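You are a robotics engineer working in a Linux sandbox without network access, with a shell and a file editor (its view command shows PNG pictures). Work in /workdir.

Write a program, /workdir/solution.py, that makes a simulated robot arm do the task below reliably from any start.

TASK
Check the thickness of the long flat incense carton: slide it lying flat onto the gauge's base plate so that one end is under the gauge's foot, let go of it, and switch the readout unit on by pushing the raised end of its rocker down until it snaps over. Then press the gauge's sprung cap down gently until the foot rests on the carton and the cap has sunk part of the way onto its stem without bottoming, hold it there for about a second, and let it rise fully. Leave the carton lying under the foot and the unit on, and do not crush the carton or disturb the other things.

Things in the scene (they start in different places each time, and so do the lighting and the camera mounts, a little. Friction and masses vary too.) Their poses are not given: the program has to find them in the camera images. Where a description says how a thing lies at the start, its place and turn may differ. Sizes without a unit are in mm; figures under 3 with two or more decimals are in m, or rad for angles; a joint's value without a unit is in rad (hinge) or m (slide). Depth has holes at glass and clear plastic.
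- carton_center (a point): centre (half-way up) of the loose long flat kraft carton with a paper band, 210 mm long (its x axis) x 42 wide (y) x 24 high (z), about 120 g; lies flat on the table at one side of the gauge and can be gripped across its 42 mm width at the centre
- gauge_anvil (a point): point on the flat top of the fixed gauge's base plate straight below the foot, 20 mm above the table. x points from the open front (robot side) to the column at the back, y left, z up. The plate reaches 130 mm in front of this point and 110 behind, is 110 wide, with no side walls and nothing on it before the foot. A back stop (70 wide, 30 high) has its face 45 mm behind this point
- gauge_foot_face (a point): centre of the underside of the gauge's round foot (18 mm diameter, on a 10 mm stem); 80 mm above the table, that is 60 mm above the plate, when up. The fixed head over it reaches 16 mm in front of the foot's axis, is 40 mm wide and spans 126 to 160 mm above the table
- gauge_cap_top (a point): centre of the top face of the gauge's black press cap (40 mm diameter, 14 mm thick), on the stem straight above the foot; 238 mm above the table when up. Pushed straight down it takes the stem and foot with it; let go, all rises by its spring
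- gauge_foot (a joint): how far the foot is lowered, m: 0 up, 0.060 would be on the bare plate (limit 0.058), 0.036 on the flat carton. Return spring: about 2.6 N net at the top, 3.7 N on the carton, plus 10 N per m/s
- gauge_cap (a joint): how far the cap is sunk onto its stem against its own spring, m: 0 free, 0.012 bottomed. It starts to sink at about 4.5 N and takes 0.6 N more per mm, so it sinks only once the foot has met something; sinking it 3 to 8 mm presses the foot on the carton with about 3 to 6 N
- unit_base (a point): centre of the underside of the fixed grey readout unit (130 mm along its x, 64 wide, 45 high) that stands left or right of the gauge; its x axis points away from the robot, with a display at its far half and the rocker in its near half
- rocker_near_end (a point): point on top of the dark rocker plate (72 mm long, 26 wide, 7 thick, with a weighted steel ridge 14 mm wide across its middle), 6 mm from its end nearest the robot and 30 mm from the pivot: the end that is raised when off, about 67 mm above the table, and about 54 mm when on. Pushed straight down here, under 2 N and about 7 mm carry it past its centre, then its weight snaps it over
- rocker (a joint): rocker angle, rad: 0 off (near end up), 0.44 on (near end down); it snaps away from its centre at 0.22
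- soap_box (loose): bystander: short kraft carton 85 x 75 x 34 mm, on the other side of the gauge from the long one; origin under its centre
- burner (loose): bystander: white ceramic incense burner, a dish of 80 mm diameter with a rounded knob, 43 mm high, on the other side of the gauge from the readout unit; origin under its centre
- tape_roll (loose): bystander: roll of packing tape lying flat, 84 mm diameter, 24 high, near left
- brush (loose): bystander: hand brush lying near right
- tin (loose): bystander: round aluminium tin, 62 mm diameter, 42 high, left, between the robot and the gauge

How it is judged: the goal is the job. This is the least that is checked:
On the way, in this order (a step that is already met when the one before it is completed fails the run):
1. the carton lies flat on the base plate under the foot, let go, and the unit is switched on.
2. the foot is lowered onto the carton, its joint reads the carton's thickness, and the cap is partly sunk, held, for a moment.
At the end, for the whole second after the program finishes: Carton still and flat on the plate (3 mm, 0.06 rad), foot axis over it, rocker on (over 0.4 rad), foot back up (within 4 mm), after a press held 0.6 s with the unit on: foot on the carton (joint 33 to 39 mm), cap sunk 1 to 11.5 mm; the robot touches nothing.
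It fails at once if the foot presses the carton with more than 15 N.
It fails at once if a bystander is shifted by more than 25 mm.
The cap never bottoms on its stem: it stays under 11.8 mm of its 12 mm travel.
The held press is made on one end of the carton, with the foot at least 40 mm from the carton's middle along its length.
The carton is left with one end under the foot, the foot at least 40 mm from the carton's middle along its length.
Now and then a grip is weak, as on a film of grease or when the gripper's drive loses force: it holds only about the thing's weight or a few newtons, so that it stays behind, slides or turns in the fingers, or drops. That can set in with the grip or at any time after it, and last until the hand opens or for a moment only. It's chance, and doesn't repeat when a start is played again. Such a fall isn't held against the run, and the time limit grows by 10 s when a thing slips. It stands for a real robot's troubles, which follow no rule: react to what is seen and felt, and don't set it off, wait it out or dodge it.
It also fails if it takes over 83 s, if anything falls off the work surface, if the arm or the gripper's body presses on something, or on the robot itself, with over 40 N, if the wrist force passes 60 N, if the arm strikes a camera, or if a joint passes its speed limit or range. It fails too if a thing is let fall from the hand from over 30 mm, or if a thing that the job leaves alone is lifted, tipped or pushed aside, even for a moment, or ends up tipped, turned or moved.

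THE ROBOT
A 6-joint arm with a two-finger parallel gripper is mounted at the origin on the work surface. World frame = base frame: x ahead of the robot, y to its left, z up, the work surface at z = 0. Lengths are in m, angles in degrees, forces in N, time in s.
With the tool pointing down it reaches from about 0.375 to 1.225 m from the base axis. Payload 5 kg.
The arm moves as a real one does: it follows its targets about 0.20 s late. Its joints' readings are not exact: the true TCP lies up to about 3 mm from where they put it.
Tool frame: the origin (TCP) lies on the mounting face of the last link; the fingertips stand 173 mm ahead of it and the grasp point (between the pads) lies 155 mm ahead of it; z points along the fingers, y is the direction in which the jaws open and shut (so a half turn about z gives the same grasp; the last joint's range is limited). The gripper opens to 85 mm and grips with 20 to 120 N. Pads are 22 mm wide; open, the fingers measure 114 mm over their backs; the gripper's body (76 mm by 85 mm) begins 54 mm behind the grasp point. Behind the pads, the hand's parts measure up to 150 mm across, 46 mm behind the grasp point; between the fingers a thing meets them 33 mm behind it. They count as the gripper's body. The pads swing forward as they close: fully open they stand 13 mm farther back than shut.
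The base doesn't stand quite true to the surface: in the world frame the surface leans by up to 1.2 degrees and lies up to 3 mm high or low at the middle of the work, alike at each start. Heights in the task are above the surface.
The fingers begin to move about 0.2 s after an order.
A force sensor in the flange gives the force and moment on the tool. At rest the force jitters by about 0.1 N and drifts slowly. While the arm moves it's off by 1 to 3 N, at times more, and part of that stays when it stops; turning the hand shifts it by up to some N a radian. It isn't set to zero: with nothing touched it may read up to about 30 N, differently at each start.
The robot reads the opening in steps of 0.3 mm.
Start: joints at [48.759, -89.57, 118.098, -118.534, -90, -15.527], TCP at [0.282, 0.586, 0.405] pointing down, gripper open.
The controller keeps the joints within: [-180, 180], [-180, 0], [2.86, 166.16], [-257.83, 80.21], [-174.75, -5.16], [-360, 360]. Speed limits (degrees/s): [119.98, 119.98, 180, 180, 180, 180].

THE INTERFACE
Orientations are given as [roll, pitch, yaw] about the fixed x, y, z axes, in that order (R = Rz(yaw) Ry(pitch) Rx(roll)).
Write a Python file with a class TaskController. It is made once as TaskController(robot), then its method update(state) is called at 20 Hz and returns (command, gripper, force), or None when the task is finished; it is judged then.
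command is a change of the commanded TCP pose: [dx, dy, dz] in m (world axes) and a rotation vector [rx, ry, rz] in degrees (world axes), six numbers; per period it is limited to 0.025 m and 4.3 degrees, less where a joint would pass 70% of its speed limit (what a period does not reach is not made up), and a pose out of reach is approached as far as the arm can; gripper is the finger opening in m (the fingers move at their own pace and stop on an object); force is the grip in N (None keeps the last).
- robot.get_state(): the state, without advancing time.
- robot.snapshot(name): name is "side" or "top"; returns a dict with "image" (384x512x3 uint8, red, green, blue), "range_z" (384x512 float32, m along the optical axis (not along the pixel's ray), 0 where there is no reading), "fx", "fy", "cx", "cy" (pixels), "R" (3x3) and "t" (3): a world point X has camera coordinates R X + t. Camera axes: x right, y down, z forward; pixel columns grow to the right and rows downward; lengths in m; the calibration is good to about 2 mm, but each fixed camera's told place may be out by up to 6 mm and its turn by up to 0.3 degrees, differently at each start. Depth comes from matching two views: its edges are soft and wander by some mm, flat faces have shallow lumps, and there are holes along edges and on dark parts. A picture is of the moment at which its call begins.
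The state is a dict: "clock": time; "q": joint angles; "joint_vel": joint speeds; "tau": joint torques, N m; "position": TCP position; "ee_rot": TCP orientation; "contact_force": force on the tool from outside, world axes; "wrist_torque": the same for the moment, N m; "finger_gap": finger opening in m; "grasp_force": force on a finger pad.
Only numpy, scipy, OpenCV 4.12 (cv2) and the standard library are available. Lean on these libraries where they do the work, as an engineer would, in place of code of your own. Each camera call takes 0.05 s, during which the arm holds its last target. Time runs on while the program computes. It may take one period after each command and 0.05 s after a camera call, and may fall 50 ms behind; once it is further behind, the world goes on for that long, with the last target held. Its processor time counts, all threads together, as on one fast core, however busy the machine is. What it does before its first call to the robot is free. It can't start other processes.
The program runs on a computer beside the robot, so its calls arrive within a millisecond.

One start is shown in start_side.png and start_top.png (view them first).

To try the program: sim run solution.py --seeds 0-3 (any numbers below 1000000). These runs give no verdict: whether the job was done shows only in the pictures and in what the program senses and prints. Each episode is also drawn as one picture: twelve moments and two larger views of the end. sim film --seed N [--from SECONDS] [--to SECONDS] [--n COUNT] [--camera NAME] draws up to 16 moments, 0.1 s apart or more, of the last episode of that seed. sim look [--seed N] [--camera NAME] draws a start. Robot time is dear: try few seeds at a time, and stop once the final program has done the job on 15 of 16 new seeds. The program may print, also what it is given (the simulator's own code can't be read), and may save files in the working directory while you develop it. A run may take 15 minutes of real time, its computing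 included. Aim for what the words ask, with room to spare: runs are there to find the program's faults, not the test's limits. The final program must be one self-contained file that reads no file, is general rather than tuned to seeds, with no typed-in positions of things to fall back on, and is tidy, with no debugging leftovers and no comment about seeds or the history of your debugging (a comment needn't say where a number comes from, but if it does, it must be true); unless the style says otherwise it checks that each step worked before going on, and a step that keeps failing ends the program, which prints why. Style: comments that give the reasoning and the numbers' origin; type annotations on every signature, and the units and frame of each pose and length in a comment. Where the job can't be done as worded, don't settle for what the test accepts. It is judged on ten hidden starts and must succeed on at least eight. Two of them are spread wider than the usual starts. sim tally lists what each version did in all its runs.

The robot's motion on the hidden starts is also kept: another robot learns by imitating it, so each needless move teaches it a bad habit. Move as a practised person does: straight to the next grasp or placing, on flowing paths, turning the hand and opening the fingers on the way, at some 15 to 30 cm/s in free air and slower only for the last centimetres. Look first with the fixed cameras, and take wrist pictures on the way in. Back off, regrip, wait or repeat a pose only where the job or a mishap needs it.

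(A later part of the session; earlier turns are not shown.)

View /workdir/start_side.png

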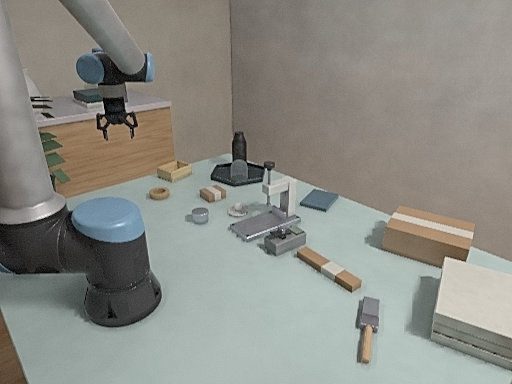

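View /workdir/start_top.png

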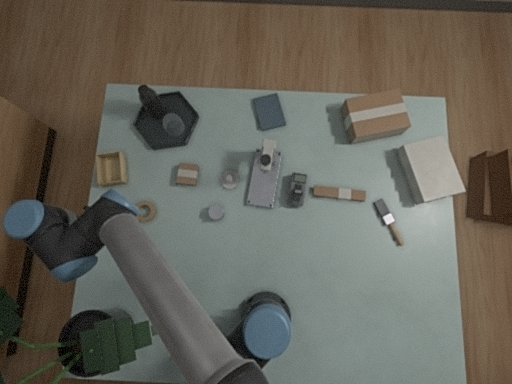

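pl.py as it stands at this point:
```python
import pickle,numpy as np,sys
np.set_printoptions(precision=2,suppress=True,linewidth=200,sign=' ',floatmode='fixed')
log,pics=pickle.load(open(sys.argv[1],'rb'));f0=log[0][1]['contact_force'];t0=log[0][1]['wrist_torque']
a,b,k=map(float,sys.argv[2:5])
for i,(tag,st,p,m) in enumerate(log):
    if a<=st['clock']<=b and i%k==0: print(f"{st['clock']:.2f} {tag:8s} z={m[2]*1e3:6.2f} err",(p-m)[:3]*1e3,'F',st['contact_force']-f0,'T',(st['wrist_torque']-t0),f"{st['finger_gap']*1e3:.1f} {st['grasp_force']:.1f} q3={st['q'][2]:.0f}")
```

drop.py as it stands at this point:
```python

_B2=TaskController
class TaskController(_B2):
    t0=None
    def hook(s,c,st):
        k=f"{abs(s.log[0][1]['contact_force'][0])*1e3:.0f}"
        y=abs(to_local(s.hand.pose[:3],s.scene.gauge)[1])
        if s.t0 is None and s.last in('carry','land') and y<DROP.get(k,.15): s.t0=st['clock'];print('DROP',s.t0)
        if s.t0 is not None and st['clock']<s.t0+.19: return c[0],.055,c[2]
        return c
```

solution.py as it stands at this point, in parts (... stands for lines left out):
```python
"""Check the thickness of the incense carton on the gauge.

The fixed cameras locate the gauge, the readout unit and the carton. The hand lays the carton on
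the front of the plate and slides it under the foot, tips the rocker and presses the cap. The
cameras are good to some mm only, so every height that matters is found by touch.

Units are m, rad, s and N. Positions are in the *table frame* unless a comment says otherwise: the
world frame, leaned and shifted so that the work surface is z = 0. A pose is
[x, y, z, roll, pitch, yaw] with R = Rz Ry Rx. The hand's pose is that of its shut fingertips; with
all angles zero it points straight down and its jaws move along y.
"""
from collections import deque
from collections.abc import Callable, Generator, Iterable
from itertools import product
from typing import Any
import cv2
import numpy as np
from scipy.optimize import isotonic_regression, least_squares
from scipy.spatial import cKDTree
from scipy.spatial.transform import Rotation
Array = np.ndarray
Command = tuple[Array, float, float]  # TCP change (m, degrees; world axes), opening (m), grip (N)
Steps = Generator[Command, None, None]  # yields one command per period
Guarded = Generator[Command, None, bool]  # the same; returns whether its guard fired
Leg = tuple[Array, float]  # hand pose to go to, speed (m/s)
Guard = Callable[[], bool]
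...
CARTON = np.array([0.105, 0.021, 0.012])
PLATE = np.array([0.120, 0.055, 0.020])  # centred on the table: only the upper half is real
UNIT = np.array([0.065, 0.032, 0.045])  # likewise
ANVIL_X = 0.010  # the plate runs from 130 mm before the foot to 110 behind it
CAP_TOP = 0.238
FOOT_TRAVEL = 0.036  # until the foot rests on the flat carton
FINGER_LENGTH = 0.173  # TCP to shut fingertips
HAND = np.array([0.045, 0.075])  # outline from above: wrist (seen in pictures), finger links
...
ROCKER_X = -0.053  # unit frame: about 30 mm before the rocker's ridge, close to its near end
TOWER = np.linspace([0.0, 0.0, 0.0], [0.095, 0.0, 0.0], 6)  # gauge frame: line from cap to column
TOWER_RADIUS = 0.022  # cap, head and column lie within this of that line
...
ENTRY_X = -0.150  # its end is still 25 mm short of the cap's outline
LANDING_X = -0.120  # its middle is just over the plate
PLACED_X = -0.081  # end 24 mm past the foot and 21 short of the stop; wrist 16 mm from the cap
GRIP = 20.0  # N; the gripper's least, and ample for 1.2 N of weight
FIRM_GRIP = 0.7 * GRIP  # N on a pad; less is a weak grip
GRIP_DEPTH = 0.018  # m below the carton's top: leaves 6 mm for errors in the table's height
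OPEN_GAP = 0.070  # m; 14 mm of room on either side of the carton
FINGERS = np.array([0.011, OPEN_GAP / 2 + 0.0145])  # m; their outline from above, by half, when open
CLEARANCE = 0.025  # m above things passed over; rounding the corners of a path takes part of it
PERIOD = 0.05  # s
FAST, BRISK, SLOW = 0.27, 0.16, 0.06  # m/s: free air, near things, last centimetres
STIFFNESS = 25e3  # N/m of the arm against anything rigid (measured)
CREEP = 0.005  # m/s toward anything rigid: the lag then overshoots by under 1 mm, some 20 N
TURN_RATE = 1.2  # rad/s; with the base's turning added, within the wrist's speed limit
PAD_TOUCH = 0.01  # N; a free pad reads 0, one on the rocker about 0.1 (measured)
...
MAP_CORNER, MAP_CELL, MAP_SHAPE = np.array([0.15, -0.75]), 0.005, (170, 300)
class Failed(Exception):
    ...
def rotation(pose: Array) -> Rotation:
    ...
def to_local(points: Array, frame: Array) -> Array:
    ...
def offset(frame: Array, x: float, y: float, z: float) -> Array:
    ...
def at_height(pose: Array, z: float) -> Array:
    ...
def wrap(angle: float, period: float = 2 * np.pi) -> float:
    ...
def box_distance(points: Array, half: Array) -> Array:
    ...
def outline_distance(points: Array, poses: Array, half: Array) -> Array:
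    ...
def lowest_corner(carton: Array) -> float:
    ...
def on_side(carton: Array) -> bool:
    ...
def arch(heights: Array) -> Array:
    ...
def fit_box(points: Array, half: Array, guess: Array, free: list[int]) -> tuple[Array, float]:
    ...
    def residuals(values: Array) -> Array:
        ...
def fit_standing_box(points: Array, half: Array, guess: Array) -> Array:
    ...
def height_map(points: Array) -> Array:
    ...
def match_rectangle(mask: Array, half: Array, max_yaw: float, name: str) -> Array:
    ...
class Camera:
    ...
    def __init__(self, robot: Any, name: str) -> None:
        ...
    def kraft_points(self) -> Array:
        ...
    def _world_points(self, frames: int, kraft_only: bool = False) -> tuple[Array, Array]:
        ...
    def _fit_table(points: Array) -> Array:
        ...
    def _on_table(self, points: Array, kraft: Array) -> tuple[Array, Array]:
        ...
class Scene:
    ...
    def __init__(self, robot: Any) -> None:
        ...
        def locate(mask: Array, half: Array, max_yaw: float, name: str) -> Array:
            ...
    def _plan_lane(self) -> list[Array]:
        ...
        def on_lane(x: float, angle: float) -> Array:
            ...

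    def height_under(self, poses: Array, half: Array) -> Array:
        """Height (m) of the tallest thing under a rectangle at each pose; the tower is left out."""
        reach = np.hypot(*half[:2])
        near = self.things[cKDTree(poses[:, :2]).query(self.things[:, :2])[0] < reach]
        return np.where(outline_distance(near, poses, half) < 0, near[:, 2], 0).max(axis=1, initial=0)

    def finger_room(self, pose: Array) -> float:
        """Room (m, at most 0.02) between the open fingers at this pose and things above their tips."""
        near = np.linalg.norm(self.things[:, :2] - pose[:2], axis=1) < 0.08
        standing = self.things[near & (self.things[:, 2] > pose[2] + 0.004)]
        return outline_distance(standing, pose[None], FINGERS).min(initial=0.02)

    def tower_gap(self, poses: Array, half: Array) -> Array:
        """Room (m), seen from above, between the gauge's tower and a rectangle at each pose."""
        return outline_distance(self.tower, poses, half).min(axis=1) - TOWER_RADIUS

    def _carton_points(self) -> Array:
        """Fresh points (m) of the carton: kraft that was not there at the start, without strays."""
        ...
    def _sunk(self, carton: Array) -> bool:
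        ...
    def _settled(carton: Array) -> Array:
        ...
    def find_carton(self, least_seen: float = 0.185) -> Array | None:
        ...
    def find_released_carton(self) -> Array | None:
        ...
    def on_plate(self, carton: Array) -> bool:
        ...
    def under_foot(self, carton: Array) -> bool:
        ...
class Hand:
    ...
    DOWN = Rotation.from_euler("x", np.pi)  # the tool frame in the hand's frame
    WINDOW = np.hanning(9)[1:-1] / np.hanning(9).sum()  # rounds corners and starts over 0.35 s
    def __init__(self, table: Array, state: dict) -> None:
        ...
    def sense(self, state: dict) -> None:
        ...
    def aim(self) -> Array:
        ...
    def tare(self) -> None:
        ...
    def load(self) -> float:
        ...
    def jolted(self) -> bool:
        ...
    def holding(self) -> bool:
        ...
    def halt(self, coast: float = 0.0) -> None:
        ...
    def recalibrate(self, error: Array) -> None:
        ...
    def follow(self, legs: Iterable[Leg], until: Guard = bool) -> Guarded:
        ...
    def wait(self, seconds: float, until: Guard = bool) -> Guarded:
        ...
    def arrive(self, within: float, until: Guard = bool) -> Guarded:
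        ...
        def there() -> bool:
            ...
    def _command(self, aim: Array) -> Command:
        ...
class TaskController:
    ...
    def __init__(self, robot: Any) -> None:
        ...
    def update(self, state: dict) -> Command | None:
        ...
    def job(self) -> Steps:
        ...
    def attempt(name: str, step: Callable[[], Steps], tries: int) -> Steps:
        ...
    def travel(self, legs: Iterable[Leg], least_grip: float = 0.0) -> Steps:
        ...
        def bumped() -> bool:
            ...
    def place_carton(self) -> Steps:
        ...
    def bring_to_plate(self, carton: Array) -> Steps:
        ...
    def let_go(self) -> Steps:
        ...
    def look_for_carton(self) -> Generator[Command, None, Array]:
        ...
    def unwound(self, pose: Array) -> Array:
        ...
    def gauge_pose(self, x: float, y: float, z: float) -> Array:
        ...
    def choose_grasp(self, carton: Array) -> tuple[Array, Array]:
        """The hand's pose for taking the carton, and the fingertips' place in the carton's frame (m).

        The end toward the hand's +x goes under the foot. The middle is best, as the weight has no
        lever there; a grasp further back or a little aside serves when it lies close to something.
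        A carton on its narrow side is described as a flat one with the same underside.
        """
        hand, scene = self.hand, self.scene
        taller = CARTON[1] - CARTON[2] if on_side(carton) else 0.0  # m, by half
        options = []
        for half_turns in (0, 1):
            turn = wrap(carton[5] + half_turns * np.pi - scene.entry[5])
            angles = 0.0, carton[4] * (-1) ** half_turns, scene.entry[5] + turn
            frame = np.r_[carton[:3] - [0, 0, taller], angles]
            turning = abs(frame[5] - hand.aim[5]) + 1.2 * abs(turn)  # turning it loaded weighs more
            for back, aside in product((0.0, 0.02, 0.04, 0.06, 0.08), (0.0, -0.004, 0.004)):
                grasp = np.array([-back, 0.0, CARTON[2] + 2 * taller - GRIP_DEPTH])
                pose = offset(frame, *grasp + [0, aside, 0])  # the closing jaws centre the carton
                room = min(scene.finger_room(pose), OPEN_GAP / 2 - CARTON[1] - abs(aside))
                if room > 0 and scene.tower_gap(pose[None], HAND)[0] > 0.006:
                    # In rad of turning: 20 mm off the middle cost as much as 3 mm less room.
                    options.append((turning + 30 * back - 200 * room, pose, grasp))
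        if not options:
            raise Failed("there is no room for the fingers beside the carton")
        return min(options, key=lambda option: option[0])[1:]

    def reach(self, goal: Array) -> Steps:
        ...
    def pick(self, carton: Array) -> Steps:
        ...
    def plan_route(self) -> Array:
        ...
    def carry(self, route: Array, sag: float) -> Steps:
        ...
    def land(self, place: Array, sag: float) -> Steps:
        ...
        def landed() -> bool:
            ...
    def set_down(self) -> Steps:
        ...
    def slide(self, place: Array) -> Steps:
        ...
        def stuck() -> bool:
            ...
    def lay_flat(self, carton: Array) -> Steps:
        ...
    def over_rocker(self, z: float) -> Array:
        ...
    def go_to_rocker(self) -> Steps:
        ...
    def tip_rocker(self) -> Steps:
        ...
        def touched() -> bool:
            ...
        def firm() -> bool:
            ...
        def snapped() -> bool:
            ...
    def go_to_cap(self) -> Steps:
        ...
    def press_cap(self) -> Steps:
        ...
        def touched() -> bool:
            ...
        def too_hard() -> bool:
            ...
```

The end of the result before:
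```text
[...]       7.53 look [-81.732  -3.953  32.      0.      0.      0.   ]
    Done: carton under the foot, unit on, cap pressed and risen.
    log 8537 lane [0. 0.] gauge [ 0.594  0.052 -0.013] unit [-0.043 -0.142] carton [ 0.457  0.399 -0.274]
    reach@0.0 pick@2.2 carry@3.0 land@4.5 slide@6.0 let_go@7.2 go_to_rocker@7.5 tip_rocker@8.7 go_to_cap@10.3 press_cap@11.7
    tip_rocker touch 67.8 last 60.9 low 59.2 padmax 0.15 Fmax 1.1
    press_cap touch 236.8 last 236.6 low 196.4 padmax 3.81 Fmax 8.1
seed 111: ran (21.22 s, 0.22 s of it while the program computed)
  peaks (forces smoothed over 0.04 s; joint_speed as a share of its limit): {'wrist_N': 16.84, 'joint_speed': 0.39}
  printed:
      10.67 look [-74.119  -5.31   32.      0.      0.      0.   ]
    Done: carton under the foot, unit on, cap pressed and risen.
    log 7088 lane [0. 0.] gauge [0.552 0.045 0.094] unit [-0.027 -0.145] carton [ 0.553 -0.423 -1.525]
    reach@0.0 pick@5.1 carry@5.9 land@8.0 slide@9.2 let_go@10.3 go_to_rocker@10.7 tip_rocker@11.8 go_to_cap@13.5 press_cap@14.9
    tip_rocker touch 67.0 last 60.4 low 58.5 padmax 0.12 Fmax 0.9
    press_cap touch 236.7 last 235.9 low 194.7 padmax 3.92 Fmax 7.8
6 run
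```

```bash
cd /workdir; python3 - <<'E'
s=open('solution.py').read()
def between(a,b,new):
    global s
    i=s.index(a);j=s.index(b,i);s=s[:i]+new+s[j:]
between("    def finger_room(","    def tower_gap(",'''    def hand_room(self, pose: Array) -> float:
        """Room (m, at most 0.02) between the open hand at this pose and the things beside it."""
        near = self.things[np.linalg.norm(self.things[:, :2] - pose[:2], axis=1) < 0.11]
        parts = (FINGERS, 0.004), (HAND, 0.062)  # outline, and where it begins (m above the tips)
        return min(outline_distance(near[near[:, 2] > pose[2] + above], pose[None], half).min(initial=0.02)
                   for half, above in parts)

''')
s=s.replace("scene.finger_room","scene.hand_room").replace('''        return min(outline_distance(near[near[:, 2] > pose[2] + above], pose[None], half).min(initial=0.02)
                   for half, above in parts)''','''        return min(outline_distance(near[near[:, 2] > pose[2] + up], pose[None], half).min(initial=0.02)
                   for half, up in parts)''')
open('solution.py','w').write(s)
E
cat > fake.py <<'E'

_B3=TaskController
class TaskController(_B3):
    done=False
    def update(s,st):
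        if s.log and not s.done and s.last in('carry','land'):
            k=f"{abs(s.log[0][1]['contact_force'][0])*1e3:.0f}"
            if abs(to_local(s.hand.pose[:3],s.scene.gauge)[1])<FAKE.get(k,0): s.done=True;st=dict(st,grasp_force=15.);print('FAKE',st['clock'])
        return super().update(st)
E
(cat solution.py wrap.py drop.py fake.py; echo "DROP={'5858':.19,'2502':.31,'303':0,'1626':0};FAKE={'303':.23,'1626':.13}") > dev.py; for s in 6 5 8 1; do sim run dev.py --seeds $s | grep -v '^1 run\|drawn' ; done
```

```text
seed 6: ran (26.11 s, 0.26 s of it while the program computed)
  peaks (forces smoothed over 0.04 s; joint_speed as a share of its limit): {'wrist_N': 18.21, 'joint_speed': 0.31}
  printed:
    DROP 6.1083
    Trouble placing the carton: the carton slipped.
      7.51 look [-128.839  -74.092   20.098   -1.57     0.016   -0.081]
      15.76 look [-81.447  -0.     32.      0.      0.     -0.127]
    Done: carton under the foot, unit on, cap pressed and risen.
    log 5858 lane [0. 0.] gauge [ 0.544  0.066 -0.088] unit [-0.019 -0.142] carton [ 0.493 -0.235  0.06 ]
    reach@0.0 pick@4.3 carry@5.1 let_go@6.9 look_for_carton@7.5 reach@7.5 pick@8.3 carry@9.2 land@10.0 slide@11.8 let_go@13.1 lay_flat@13.5 look_for_carton@15.7 go_to_rocker@15.8 tip_rocker@16.9 go_to_cap@18.5 press_cap@19.9
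    tip_rocker touch 67.8 last 60.3 low 59.1 padmax 0.25 Fmax 0.9
    press_cap touch 236.7 last 236.5 low 196.2 padmax 3.72 Fmax 7.3
seed 5: ran (24.52 s, 0.17 s of it while the program computed)
  peaks (forces smoothed over 0.04 s; joint_speed as a share of its limit): {'wrist_N': 24.19, 'joint_speed': 0.3}
  printed:
    DROP 3.925
    Trouble placing the carton: the carton slipped.
      5.33 look [-73.079 249.272  20.692  -1.462  -0.032   1.325]
      14.32 look [-77.559  10.041  32.      0.      0.      0.007]
    Done: carton under the foot, unit on, cap pressed and risen.
    log 2502 lane [0. 0.] gauge [ 0.555 -0.012 -0.137] unit [-0.048 -0.145] carton [ 0.537  0.337 -1.43 ]
    reach@0.0 pick@2.5 carry@3.2 let_go@4.7 look_for_carton@5.3 reach@5.3 pick@6.1 carry@7.0 land@8.6 slide@10.4 let_go@11.6 lay_flat@12.1 look_for_carton@14.3 go_to_rocker@14.3 tip_rocker@15.4 go_to_cap@16.9 press_cap@18.4
    tip_rocker touch 69.4 last 61.8 low 60.6 padmax 0.28 Fmax 1.1
    press_cap touch 238.2 last 235.4 low 197.7 padmax 3.60 Fmax 8.0
seed 8: ran (27.54 s, 0.19 s of it while the program computed)
  peaks (forces smoothed over 0.04 s; joint_speed as a share of its limit): {'wrist_N': 29.9, 'joint_speed': 0.49}
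  printed:
    FAKE 5.6917
    Trouble placing the carton: the carton slipped.
      6.19 look [-159.977 -210.633   53.241   -0.036    0.005    1.321]
      9.54 look [-161.494 -215.208   12.       0.       0.       1.389]
    Trouble placing the carton: the carton slipped.
      10.89 look [-161.807 -214.373   19.378   -0.052   -0.003    1.365]
      12.69 look [-161.344 -216.613   12.       0.       0.       1.384]
      17.44 look [-76.619  -5.188  32.      0.      0.      0.   ]
    Done: carton under the foot, unit on, cap pressed and risen.
    log 303 lane [0. 0.] gauge [ 0.579 -0.01   0.172] unit [-0.024 -0.145] carton [ 0.461 -0.274 -1.346]
    reach@0.0 pick@4.3 carry@5.1 land@6.2 let_go@9.1 look_for_carton@9.5 reach@9.5 pick@9.7 carry@10.1 land@10.9 let_go@12.3 look_for_carton@12.6 reach@12.7 pick@12.8 carry@13.3 land@14.7 slide@15.9 let_go@17.1 go_to_rocker@17.4 tip_rocker@18.6 go_to_cap@20.0 press_cap@21.4
    tip_rocker touch 70.1 last 63.2 low 61.4 padmax 0.12 Fmax 0.8
    press_cap touch 239.7 last 240.0 low 199.2 padmax 3.59 Fmax 7.6
seed 1: ran (21.14 s, 0.19 s of it while the program computed)
  peaks (forces smoothed over 0.04 s; joint_speed as a share of its limit): {'wrist_N': 37.4, 'joint_speed': 0.29}
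  printed:
    FAKE 4.9417
    Trouble placing the carton: the carton slipped.
      5.44 look [-130.794   88.589   95.346    0.082    0.033    0.091]
      10.49 look None
      11.29 look [-82.077   3.325  32.      0.      0.      0.02 ]
    Done: carton under the foot, unit on, cap pressed and risen.
    log 1626 lane [0. 0.] gauge [ 0.594 -0.005  0.249] unit [-0.036  0.14 ] carton [0.564 0.353 1.222]
    reach@0.0 pick@2.5 carry@3.3 land@6.0 slide@8.9 let_go@10.1 look_for_carton@10.4 go_to_rocker@11.3 tip_rocker@12.1 go_to_cap@13.6 press_cap@15.0
    tip_rocker touch 69.4 last 62.5 low 60.7 padmax 0.20 Fmax 0.7
    press_cap touch 239.7 last 240.0 low 199.2 padmax 3.52 Fmax 7.5
```

```bash
cd /workdir; python3 pl.py logs/303.pkl 9.9 11.0 1 | cut -c1-130
```

```text
9.94 pick     z=  6.12 err [-0.13  0.26 -0.12] F [ 3.50 -0.47  0.20] T [-0.03 -0.06  0.05] 64.4 0.0 q3=142
9.99 pick     z=  6.13 err [-0.07  0.28 -0.13] F [ 3.03 -0.62  0.01] T [-0.03 -0.06  0.03] 57.0 0.0 q3=142
10.04 pick     z=  6.07 err [-0.07  0.19 -0.07] F [ 2.84 -0.42 -0.31] T [-0.02 -0.07  0.04] 49.5 0.0 q3=142
10.09 pick     z=  6.04 err [-0.05  0.07 -0.04] F [ 5.01  1.10  3.78] T [ 0.24 -0.14  0.05] 41.8 1.8 q3=142
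10.14 carry    z=  6.17 err [-0.17  0.20  0.13] F [ 2.09  0.09  5.17] T [ 0.13  0.21  0.03] 41.5 19.9 q3=142
10.19 carry    z=  6.15 err [-0.15  0.19  1.45] F [ 1.83 -0.12  4.59] T [ 0.13  0.17 -0.04] 41.5 19.9 q3=142
10.24 carry    z=  6.17 err [-0.12  0.19  4.44] F [ 2.91 -0.69  2.27] T [-0.05 -0.08 -0.02] 41.5 19.9 q3=142
10.29 carry    z=  6.24 err [-0.12  0.29  9.33] F [ 2.65 -0.26 -0.17] T [-0.02 -0.07  0.04] 41.5 20.3 q3=142
10.34 carry    z=  6.71 err [-0.11  1.06 15.28] F [ 3.05 -0.82 -1.49] T [-0.01 -0.07  0.05] 41.5 20.3 q3=142
10.39 carry    z=  8.07 err [-0.03  0.59  8.35] F [ 3.05  0.10 -1.43] T [-0.01 -0.07  0.03] 41.8 5.4 q3=142
10.44 carry    z= 10.63 err [ 0.02  0.43  5.80] F [ 2.81 -0.80 -1.81] T [-0.03 -0.05  0.07] 41.1 26.1 q3=142
10.49 carry    z= 13.68 err [-0.03  0.32  2.75] F [ 2.51 -0.57 -0.70] T [-0.01 -0.06  0.03] 41.1 26.1 q3=142
10.54 carry    z= 15.29 err [-0.14  0.26  1.13] F [ 2.94 -0.47 -0.51] T [-0.02 -0.07  0.03] 41.1 26.1 q3=142
10.59 carry    z= 15.95 err [-0.11  0.23  0.47] F [ 3.13 -0.71 -0.86] T [-0.02 -0.05  0.03] 41.1 26.1 q3=142
10.64 carry    z= 16.18 err [-0.05  0.13  0.25] F [ 3.31 -0.93 -0.69] T [-0.03 -0.06  0.05] 41.1 26.1 q3=142
10.69 carry    z= 16.31 err [-0.06  0.07  0.12] F [ 2.79 -0.35 -0.97] T [-0.03 -0.07  0.05] 41.1 26.1 q3=142
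10.74 carry    z= 16.30 err [ 0.04  0.02  0.12] F [ 3.30 -1.21 -1.19] T [-0.01 -0.09  0.04] 41.1 26.1 q3=142
10.79 carry    z= 16.32 err [ 0.02 -0.02  0.10] F [ 3.33 -0.89 -0.72] T [-0.04 -0.07  0.04] 41.1 26.1 q3=142
10.84 carry    z= 16.34 err [ 0.03 -0.03  0.08] F [ 3.10 -0.76 -0.74] T [-0.02 -0.06  0.05] 41.1 26.1 q3=142
10.89 land     z= 16.32 err [ 0.06 -0.08  0.09] F [ 3.23 -0.84 -1.30] T [-0.03 -0.06  0.05] 41.1 26.1 q3=142
```

```bash
cd /workdir; python3 - <<'E'
s=open('solution.py').read()
s=s.replace("cameras are good to some mm only, so every height that matters is found by touch.","cameras are good to some mm only, so the heights of plate, rocker and cap are found by touch. A\ncarton that slips is set down, or found where it fell, and taken afresh.")
open('solution.py','w').write(s)
import ast,re
t=ast.parse(s)
for n in ast.walk(t):
    if isinstance(n,ast.FunctionDef):
        if n.returns is None or any(a.annotation is None and a.arg!='self' for a in n.args.args): print('untyped',n.name)
        if len(re.findall(r'\b'+n.name+r'\b',s))<2: print('unused',n.name)
for c in re.findall(r'^([A-Z_]+) =',s,re.M):
    if len(re.findall(r'\b'+c+r'\b',s))<2: print('unused',c)
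E
awk 'length>105' solution.py; sim run solution.py --seeds 200-207 | grep -v drawn
```

```text
unused update
seed 200: ran (20.4 s, 0.2 s of it while the program computed)
  peaks (forces smoothed over 0.04 s; joint_speed as a share of its limit): {'wrist_N': 17.21, 'joint_speed': 0.44}
  printed:
    Done: carton under the foot, unit on, cap pressed and risen.
seed 201: ran (17.96 s, 0.21 s of it while the program computed)
  peaks (forces smoothed over 0.04 s; joint_speed as a share of its limit): {'wrist_N': 19.2, 'joint_speed': 0.38}
  printed:
    Done: carton under the foot, unit on, cap pressed and risen.
seed 202: ran (18.27 s, 0.17 s of it while the program computed)
  peaks (forces smoothed over 0.04 s; joint_speed as a share of its limit): {'wrist_N': 9.43, 'joint_speed': 0.35}
  printed:
    Done: carton under the foot, unit on, cap pressed and risen.
seed 203: ran (18.03 s, 0.23 s of it while the program computed)
  peaks (forces smoothed over 0.04 s; joint_speed as a share of its limit): {'wrist_N': 18.25, 'joint_speed': 0.28}
  printed:
    Done: carton under the foot, unit on, cap pressed and risen.
seed 204: ran (18.05 s, 0.2 s of it while the program computed)
  peaks (forces smoothed over 0.04 s; joint_speed as a share of its limit): {'wrist_N': 21.68, 'joint_speed': 0.33}
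  printed:
    Done: carton under the foot, unit on, cap pressed and risen.
seed 205: ran (17.92 s, 0.23 s of it while the program computed)
  peaks (forces smoothed over 0.04 s; joint_speed as a share of its limit): {'wrist_N': 21.59, 'joint_speed': 0.31}
  printed:
    Done: carton under the foot, unit on, cap pressed and risen.
seed 206: ran (18.15 s, 0.2 s of it while the program computed)
  peaks (forces smoothed over 0.04 s; joint_speed as a share of its limit): {'wrist_N': 14.69, 'joint_speed': 0.27}
  printed:
    Done: carton under the foot, unit on, cap pressed and risen.
seed 207: ran (20.21 s, 0.21 s of it while the program computed)
  peaks (forces smoothed over 0.04 s; joint_speed as a share of its limit): {'wrist_N': 22.27, 'joint_speed': 0.55}
  printed:
    Done: carton under the foot, unit on, cap pressed and risen.
8 run
```

```bash
cd /workdir; sim run solution.py --seeds 208-215 | grep -v drawn; python3 - <<'E'
import cv2,glob,numpy as np
A=[];B=[]
for s in range(200,216):
    im=cv2.imread(sorted(glob.glob(f'pics/film_*_{s}.png'))[-1])
    a=cv2.resize(im[675:][160:330,790:1020],(483,357),interpolation=cv2.INTER_CUBIC);cv2.putText(a,str(s),(5,20),0,.7,(0,255,255),2);A.append(a)
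    B.append(np.vstack([cv2.resize(x,(483,240),interpolation=cv2.INTER_CUBIC) for x in(im[60:180,60:300],im[675:][120:360,720:1200])]))
cv2.imwrite('a.png',np.vstack([np.hstack(A[i:i+4]) for i in range(0,16,4)]))
cv2.imwrite('b.png',np.vstack([np.hstack(B[i:i+4]) for i in range(0,16,4)]))
E
```

View /workdir/a.png

View /workdir/b.png

```text
seed 208: ran (17.91 s, 0.21 s of it while the program computed)
  peaks (forces smoothed over 0.04 s; joint_speed as a share of its limit): {'wrist_N': 19.75, 'joint_speed': 0.33}
  printed:
    Done: carton under the foot, unit on, cap pressed and risen.
seed 209: ran (19.38 s, 0.23 s of it while the program computed)
  peaks (forces smoothed over 0.04 s; joint_speed as a share of its limit): {'wrist_N': 23.51, 'joint_speed': 0.39}
  printed:
    Done: carton under the foot, unit on, cap pressed and risen.
seed 210: ran (18.7 s, 0.2 s of it while the program computed)
  peaks (forces smoothed over 0.04 s; joint_speed as a share of its limit): {'wrist_N': 22.91, 'joint_speed': 0.34}
  printed:
    Done: carton under the foot, unit on, cap pressed and risen.
seed 211: ran (19.47 s, 0.17 s of it while the program computed)
  peaks (forces smoothed over 0.04 s; joint_speed as a share of its limit): {'wrist_N': 16.56, 'joint_speed': 0.35}
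  printed:
    Done: carton under the foot, unit on, cap pressed and risen.
seed 212: ran (17.78 s, 0.18 s of it while the program computed)
  peaks (forces smoothed over 0.04 s; joint_speed as a share of its limit): {'wrist_N': 17.79, 'joint_speed': 0.46}
  printed:
    Done: carton under the foot, unit on, cap pressed and risen.
seed 213: ran (17.76 s, 0.16 s of it while the program computed)
  peaks (forces smoothed over 0.04 s; joint_speed as a share of its limit): {'wrist_N': 22.14, 'joint_speed': 0.33}
  printed:
    Done: carton under the foot, unit on, cap pressed and risen.
seed 214: ran (20.03 s, 0.18 s of it while the program computed)
  peaks (forces smoothed over 0.04 s; joint_speed as a share of its limit): {'wrist_N': 22.06, 'joint_speed': 0.5}
  printed:
    Done: carton under the foot, unit on, cap pressed and risen.
seed 215: ran (20.75 s, 0.2 s of it while the program computed)
  peaks (forces smoothed over 0.04 s; joint_speed as a share of its limit): {'wrist_N': 21.31, 'joint_speed': 0.45}
  printed:
    Done: carton under the foot, unit on, cap pressed and risen.
8 run
```

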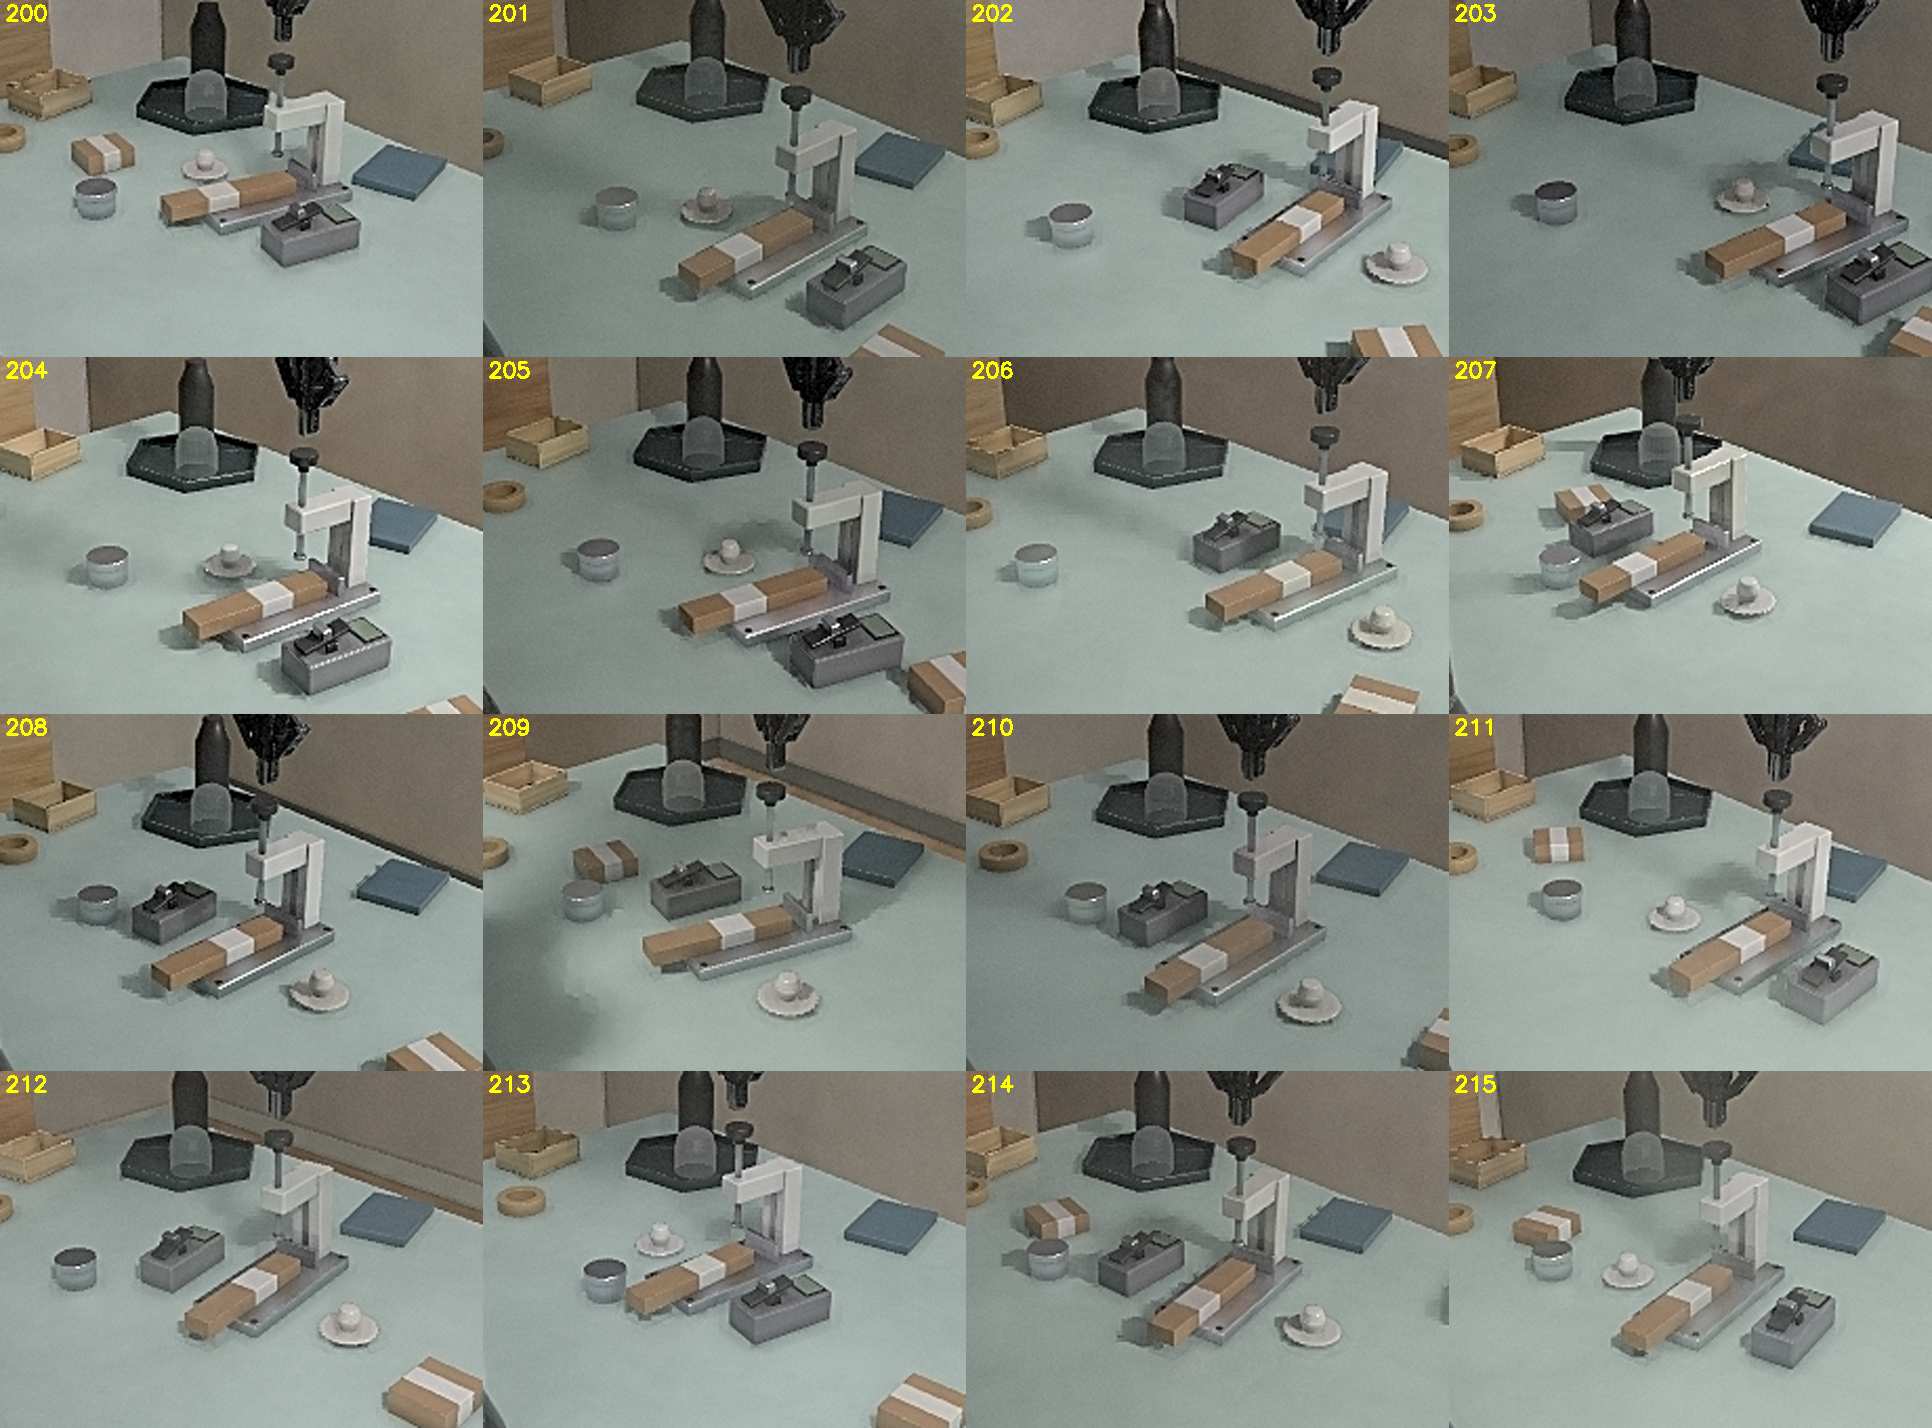

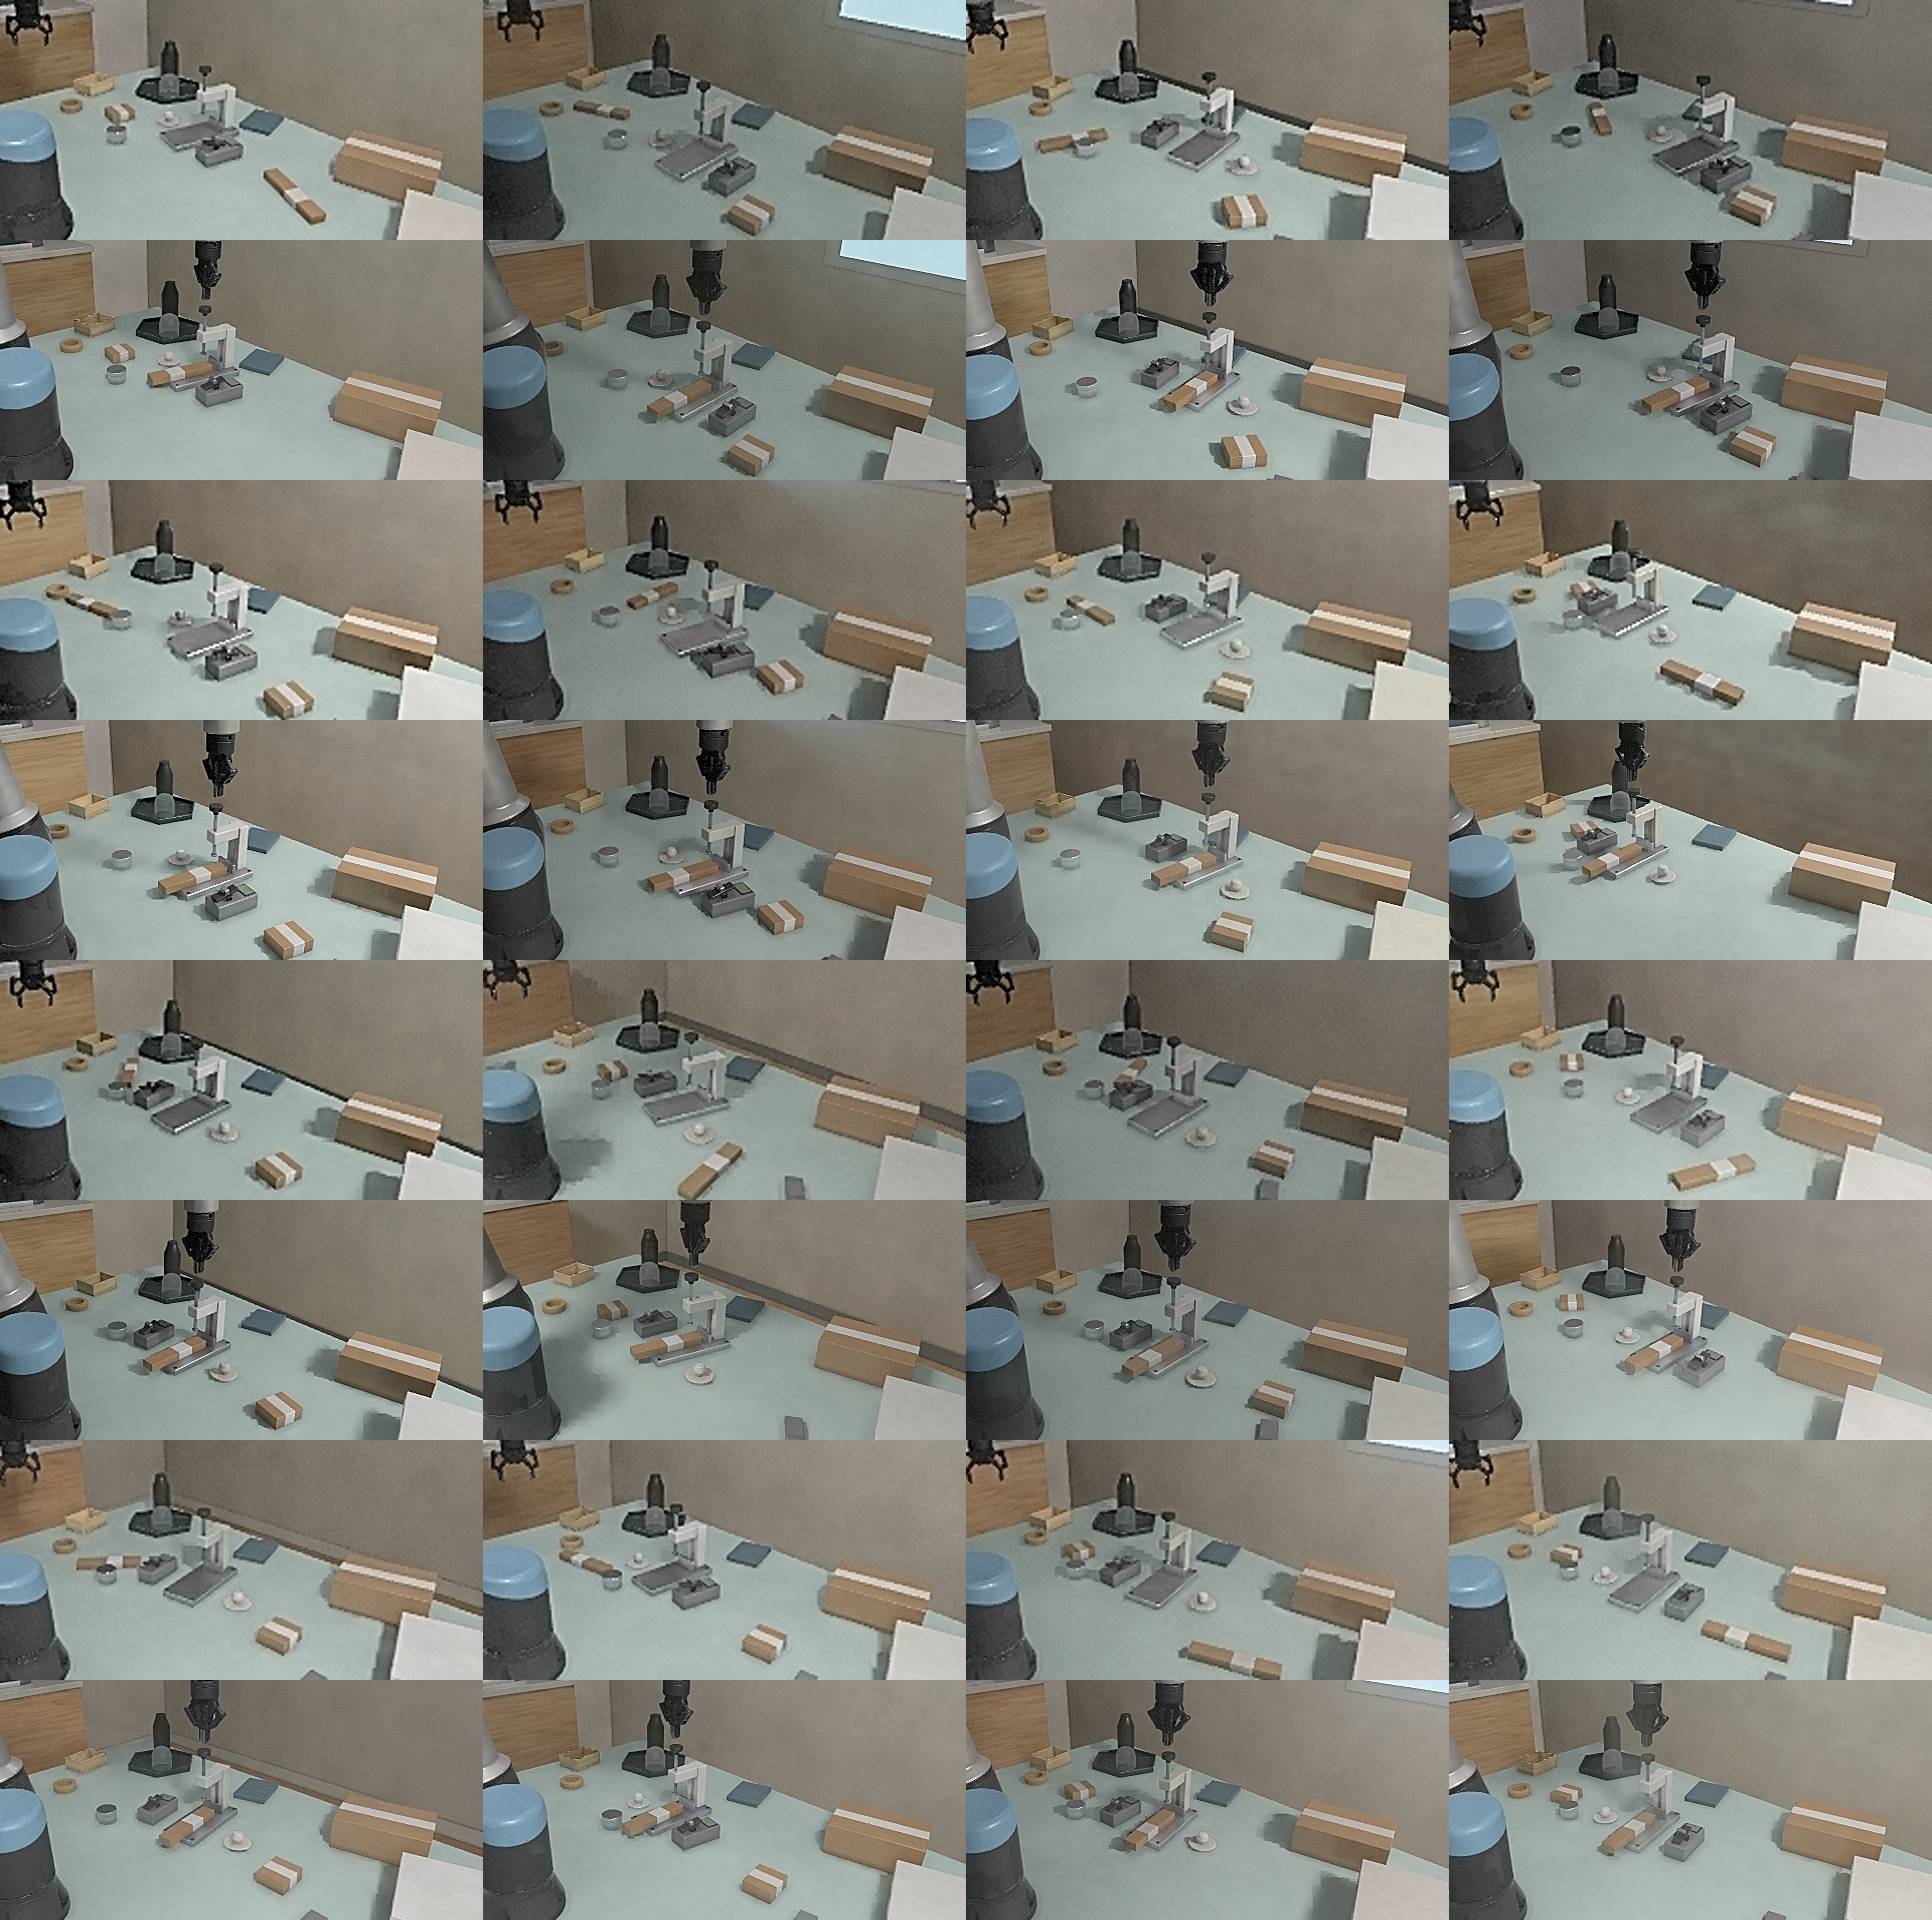

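```bash
cd /workdir; sim tally | tail -40; grep -n -i 'seed\|debug\|open(' solution.py; wc -l solution.py
```

```text
versions 1-2: 13 runs
version 3, exp2.py: 1 runs, on seeds 2; peak wrist force 1 N, highest fall 0 mm, largest shift of a thing to be left alone 0 mm
version 4, dev.py: 4 runs, on seeds 0-3; peak wrist force 36 N, highest fall 0 mm, largest shift of a thing to be left alone 0 mm
version 5, dev.py: 6 runs, on seeds 4-9; peak wrist force 18 N, highest fall 0 mm, largest shift of a thing to be left alone 0 mm
version 6, dev.py: 4 runs, on seeds 2,5,8-9; peak wrist force 18 N, highest fall 36 mm, largest shift of a thing to be left alone 0 mm
version 7, dev.py: 4 runs, on seeds 1,4-6; peak wrist force 43 N, highest fall 17 mm, largest shift of a thing to be left alone 2 mm
version 8, dev.py: 3 runs, on seeds 1,5-6; peak wrist force 20 N, highest fall 16 mm, largest shift of a thing to be left alone 2 mm
version 9, solution.py: 6 runs, on seeds 100-105; peak wrist force 55 N, highest fall 2 mm, largest shift of a thing to be left alone 6 mm
version 10, dev.py: 2 runs, on seeds 100,104; peak wrist force 62 N, highest fall 5 mm, largest shift of a thing to be left alone 12 mm
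version 11, dev.py: 2 runs, on seeds 100,104; peak wrist force 17 N, highest fall 0 mm, largest shift of a thing to be left alone 0 mm
version 12, dev.py: 6 runs, on seeds 106-111; peak wrist force 22 N, highest fall 0 mm, largest shift of a thing to be left alone 0 mm
version 13, dev.py: 4 runs, on seeds 1,5-6,8; peak wrist force 37 N, highest fall 16 mm, largest shift of a thing to be left alone 0 mm
version 14, solution.py as it stands: 16 runs, on seeds 200-215; peak wrist force 24 N, highest fall 0 mm, largest shift of a thing to be left alone 0 mm
881 solution.py
```

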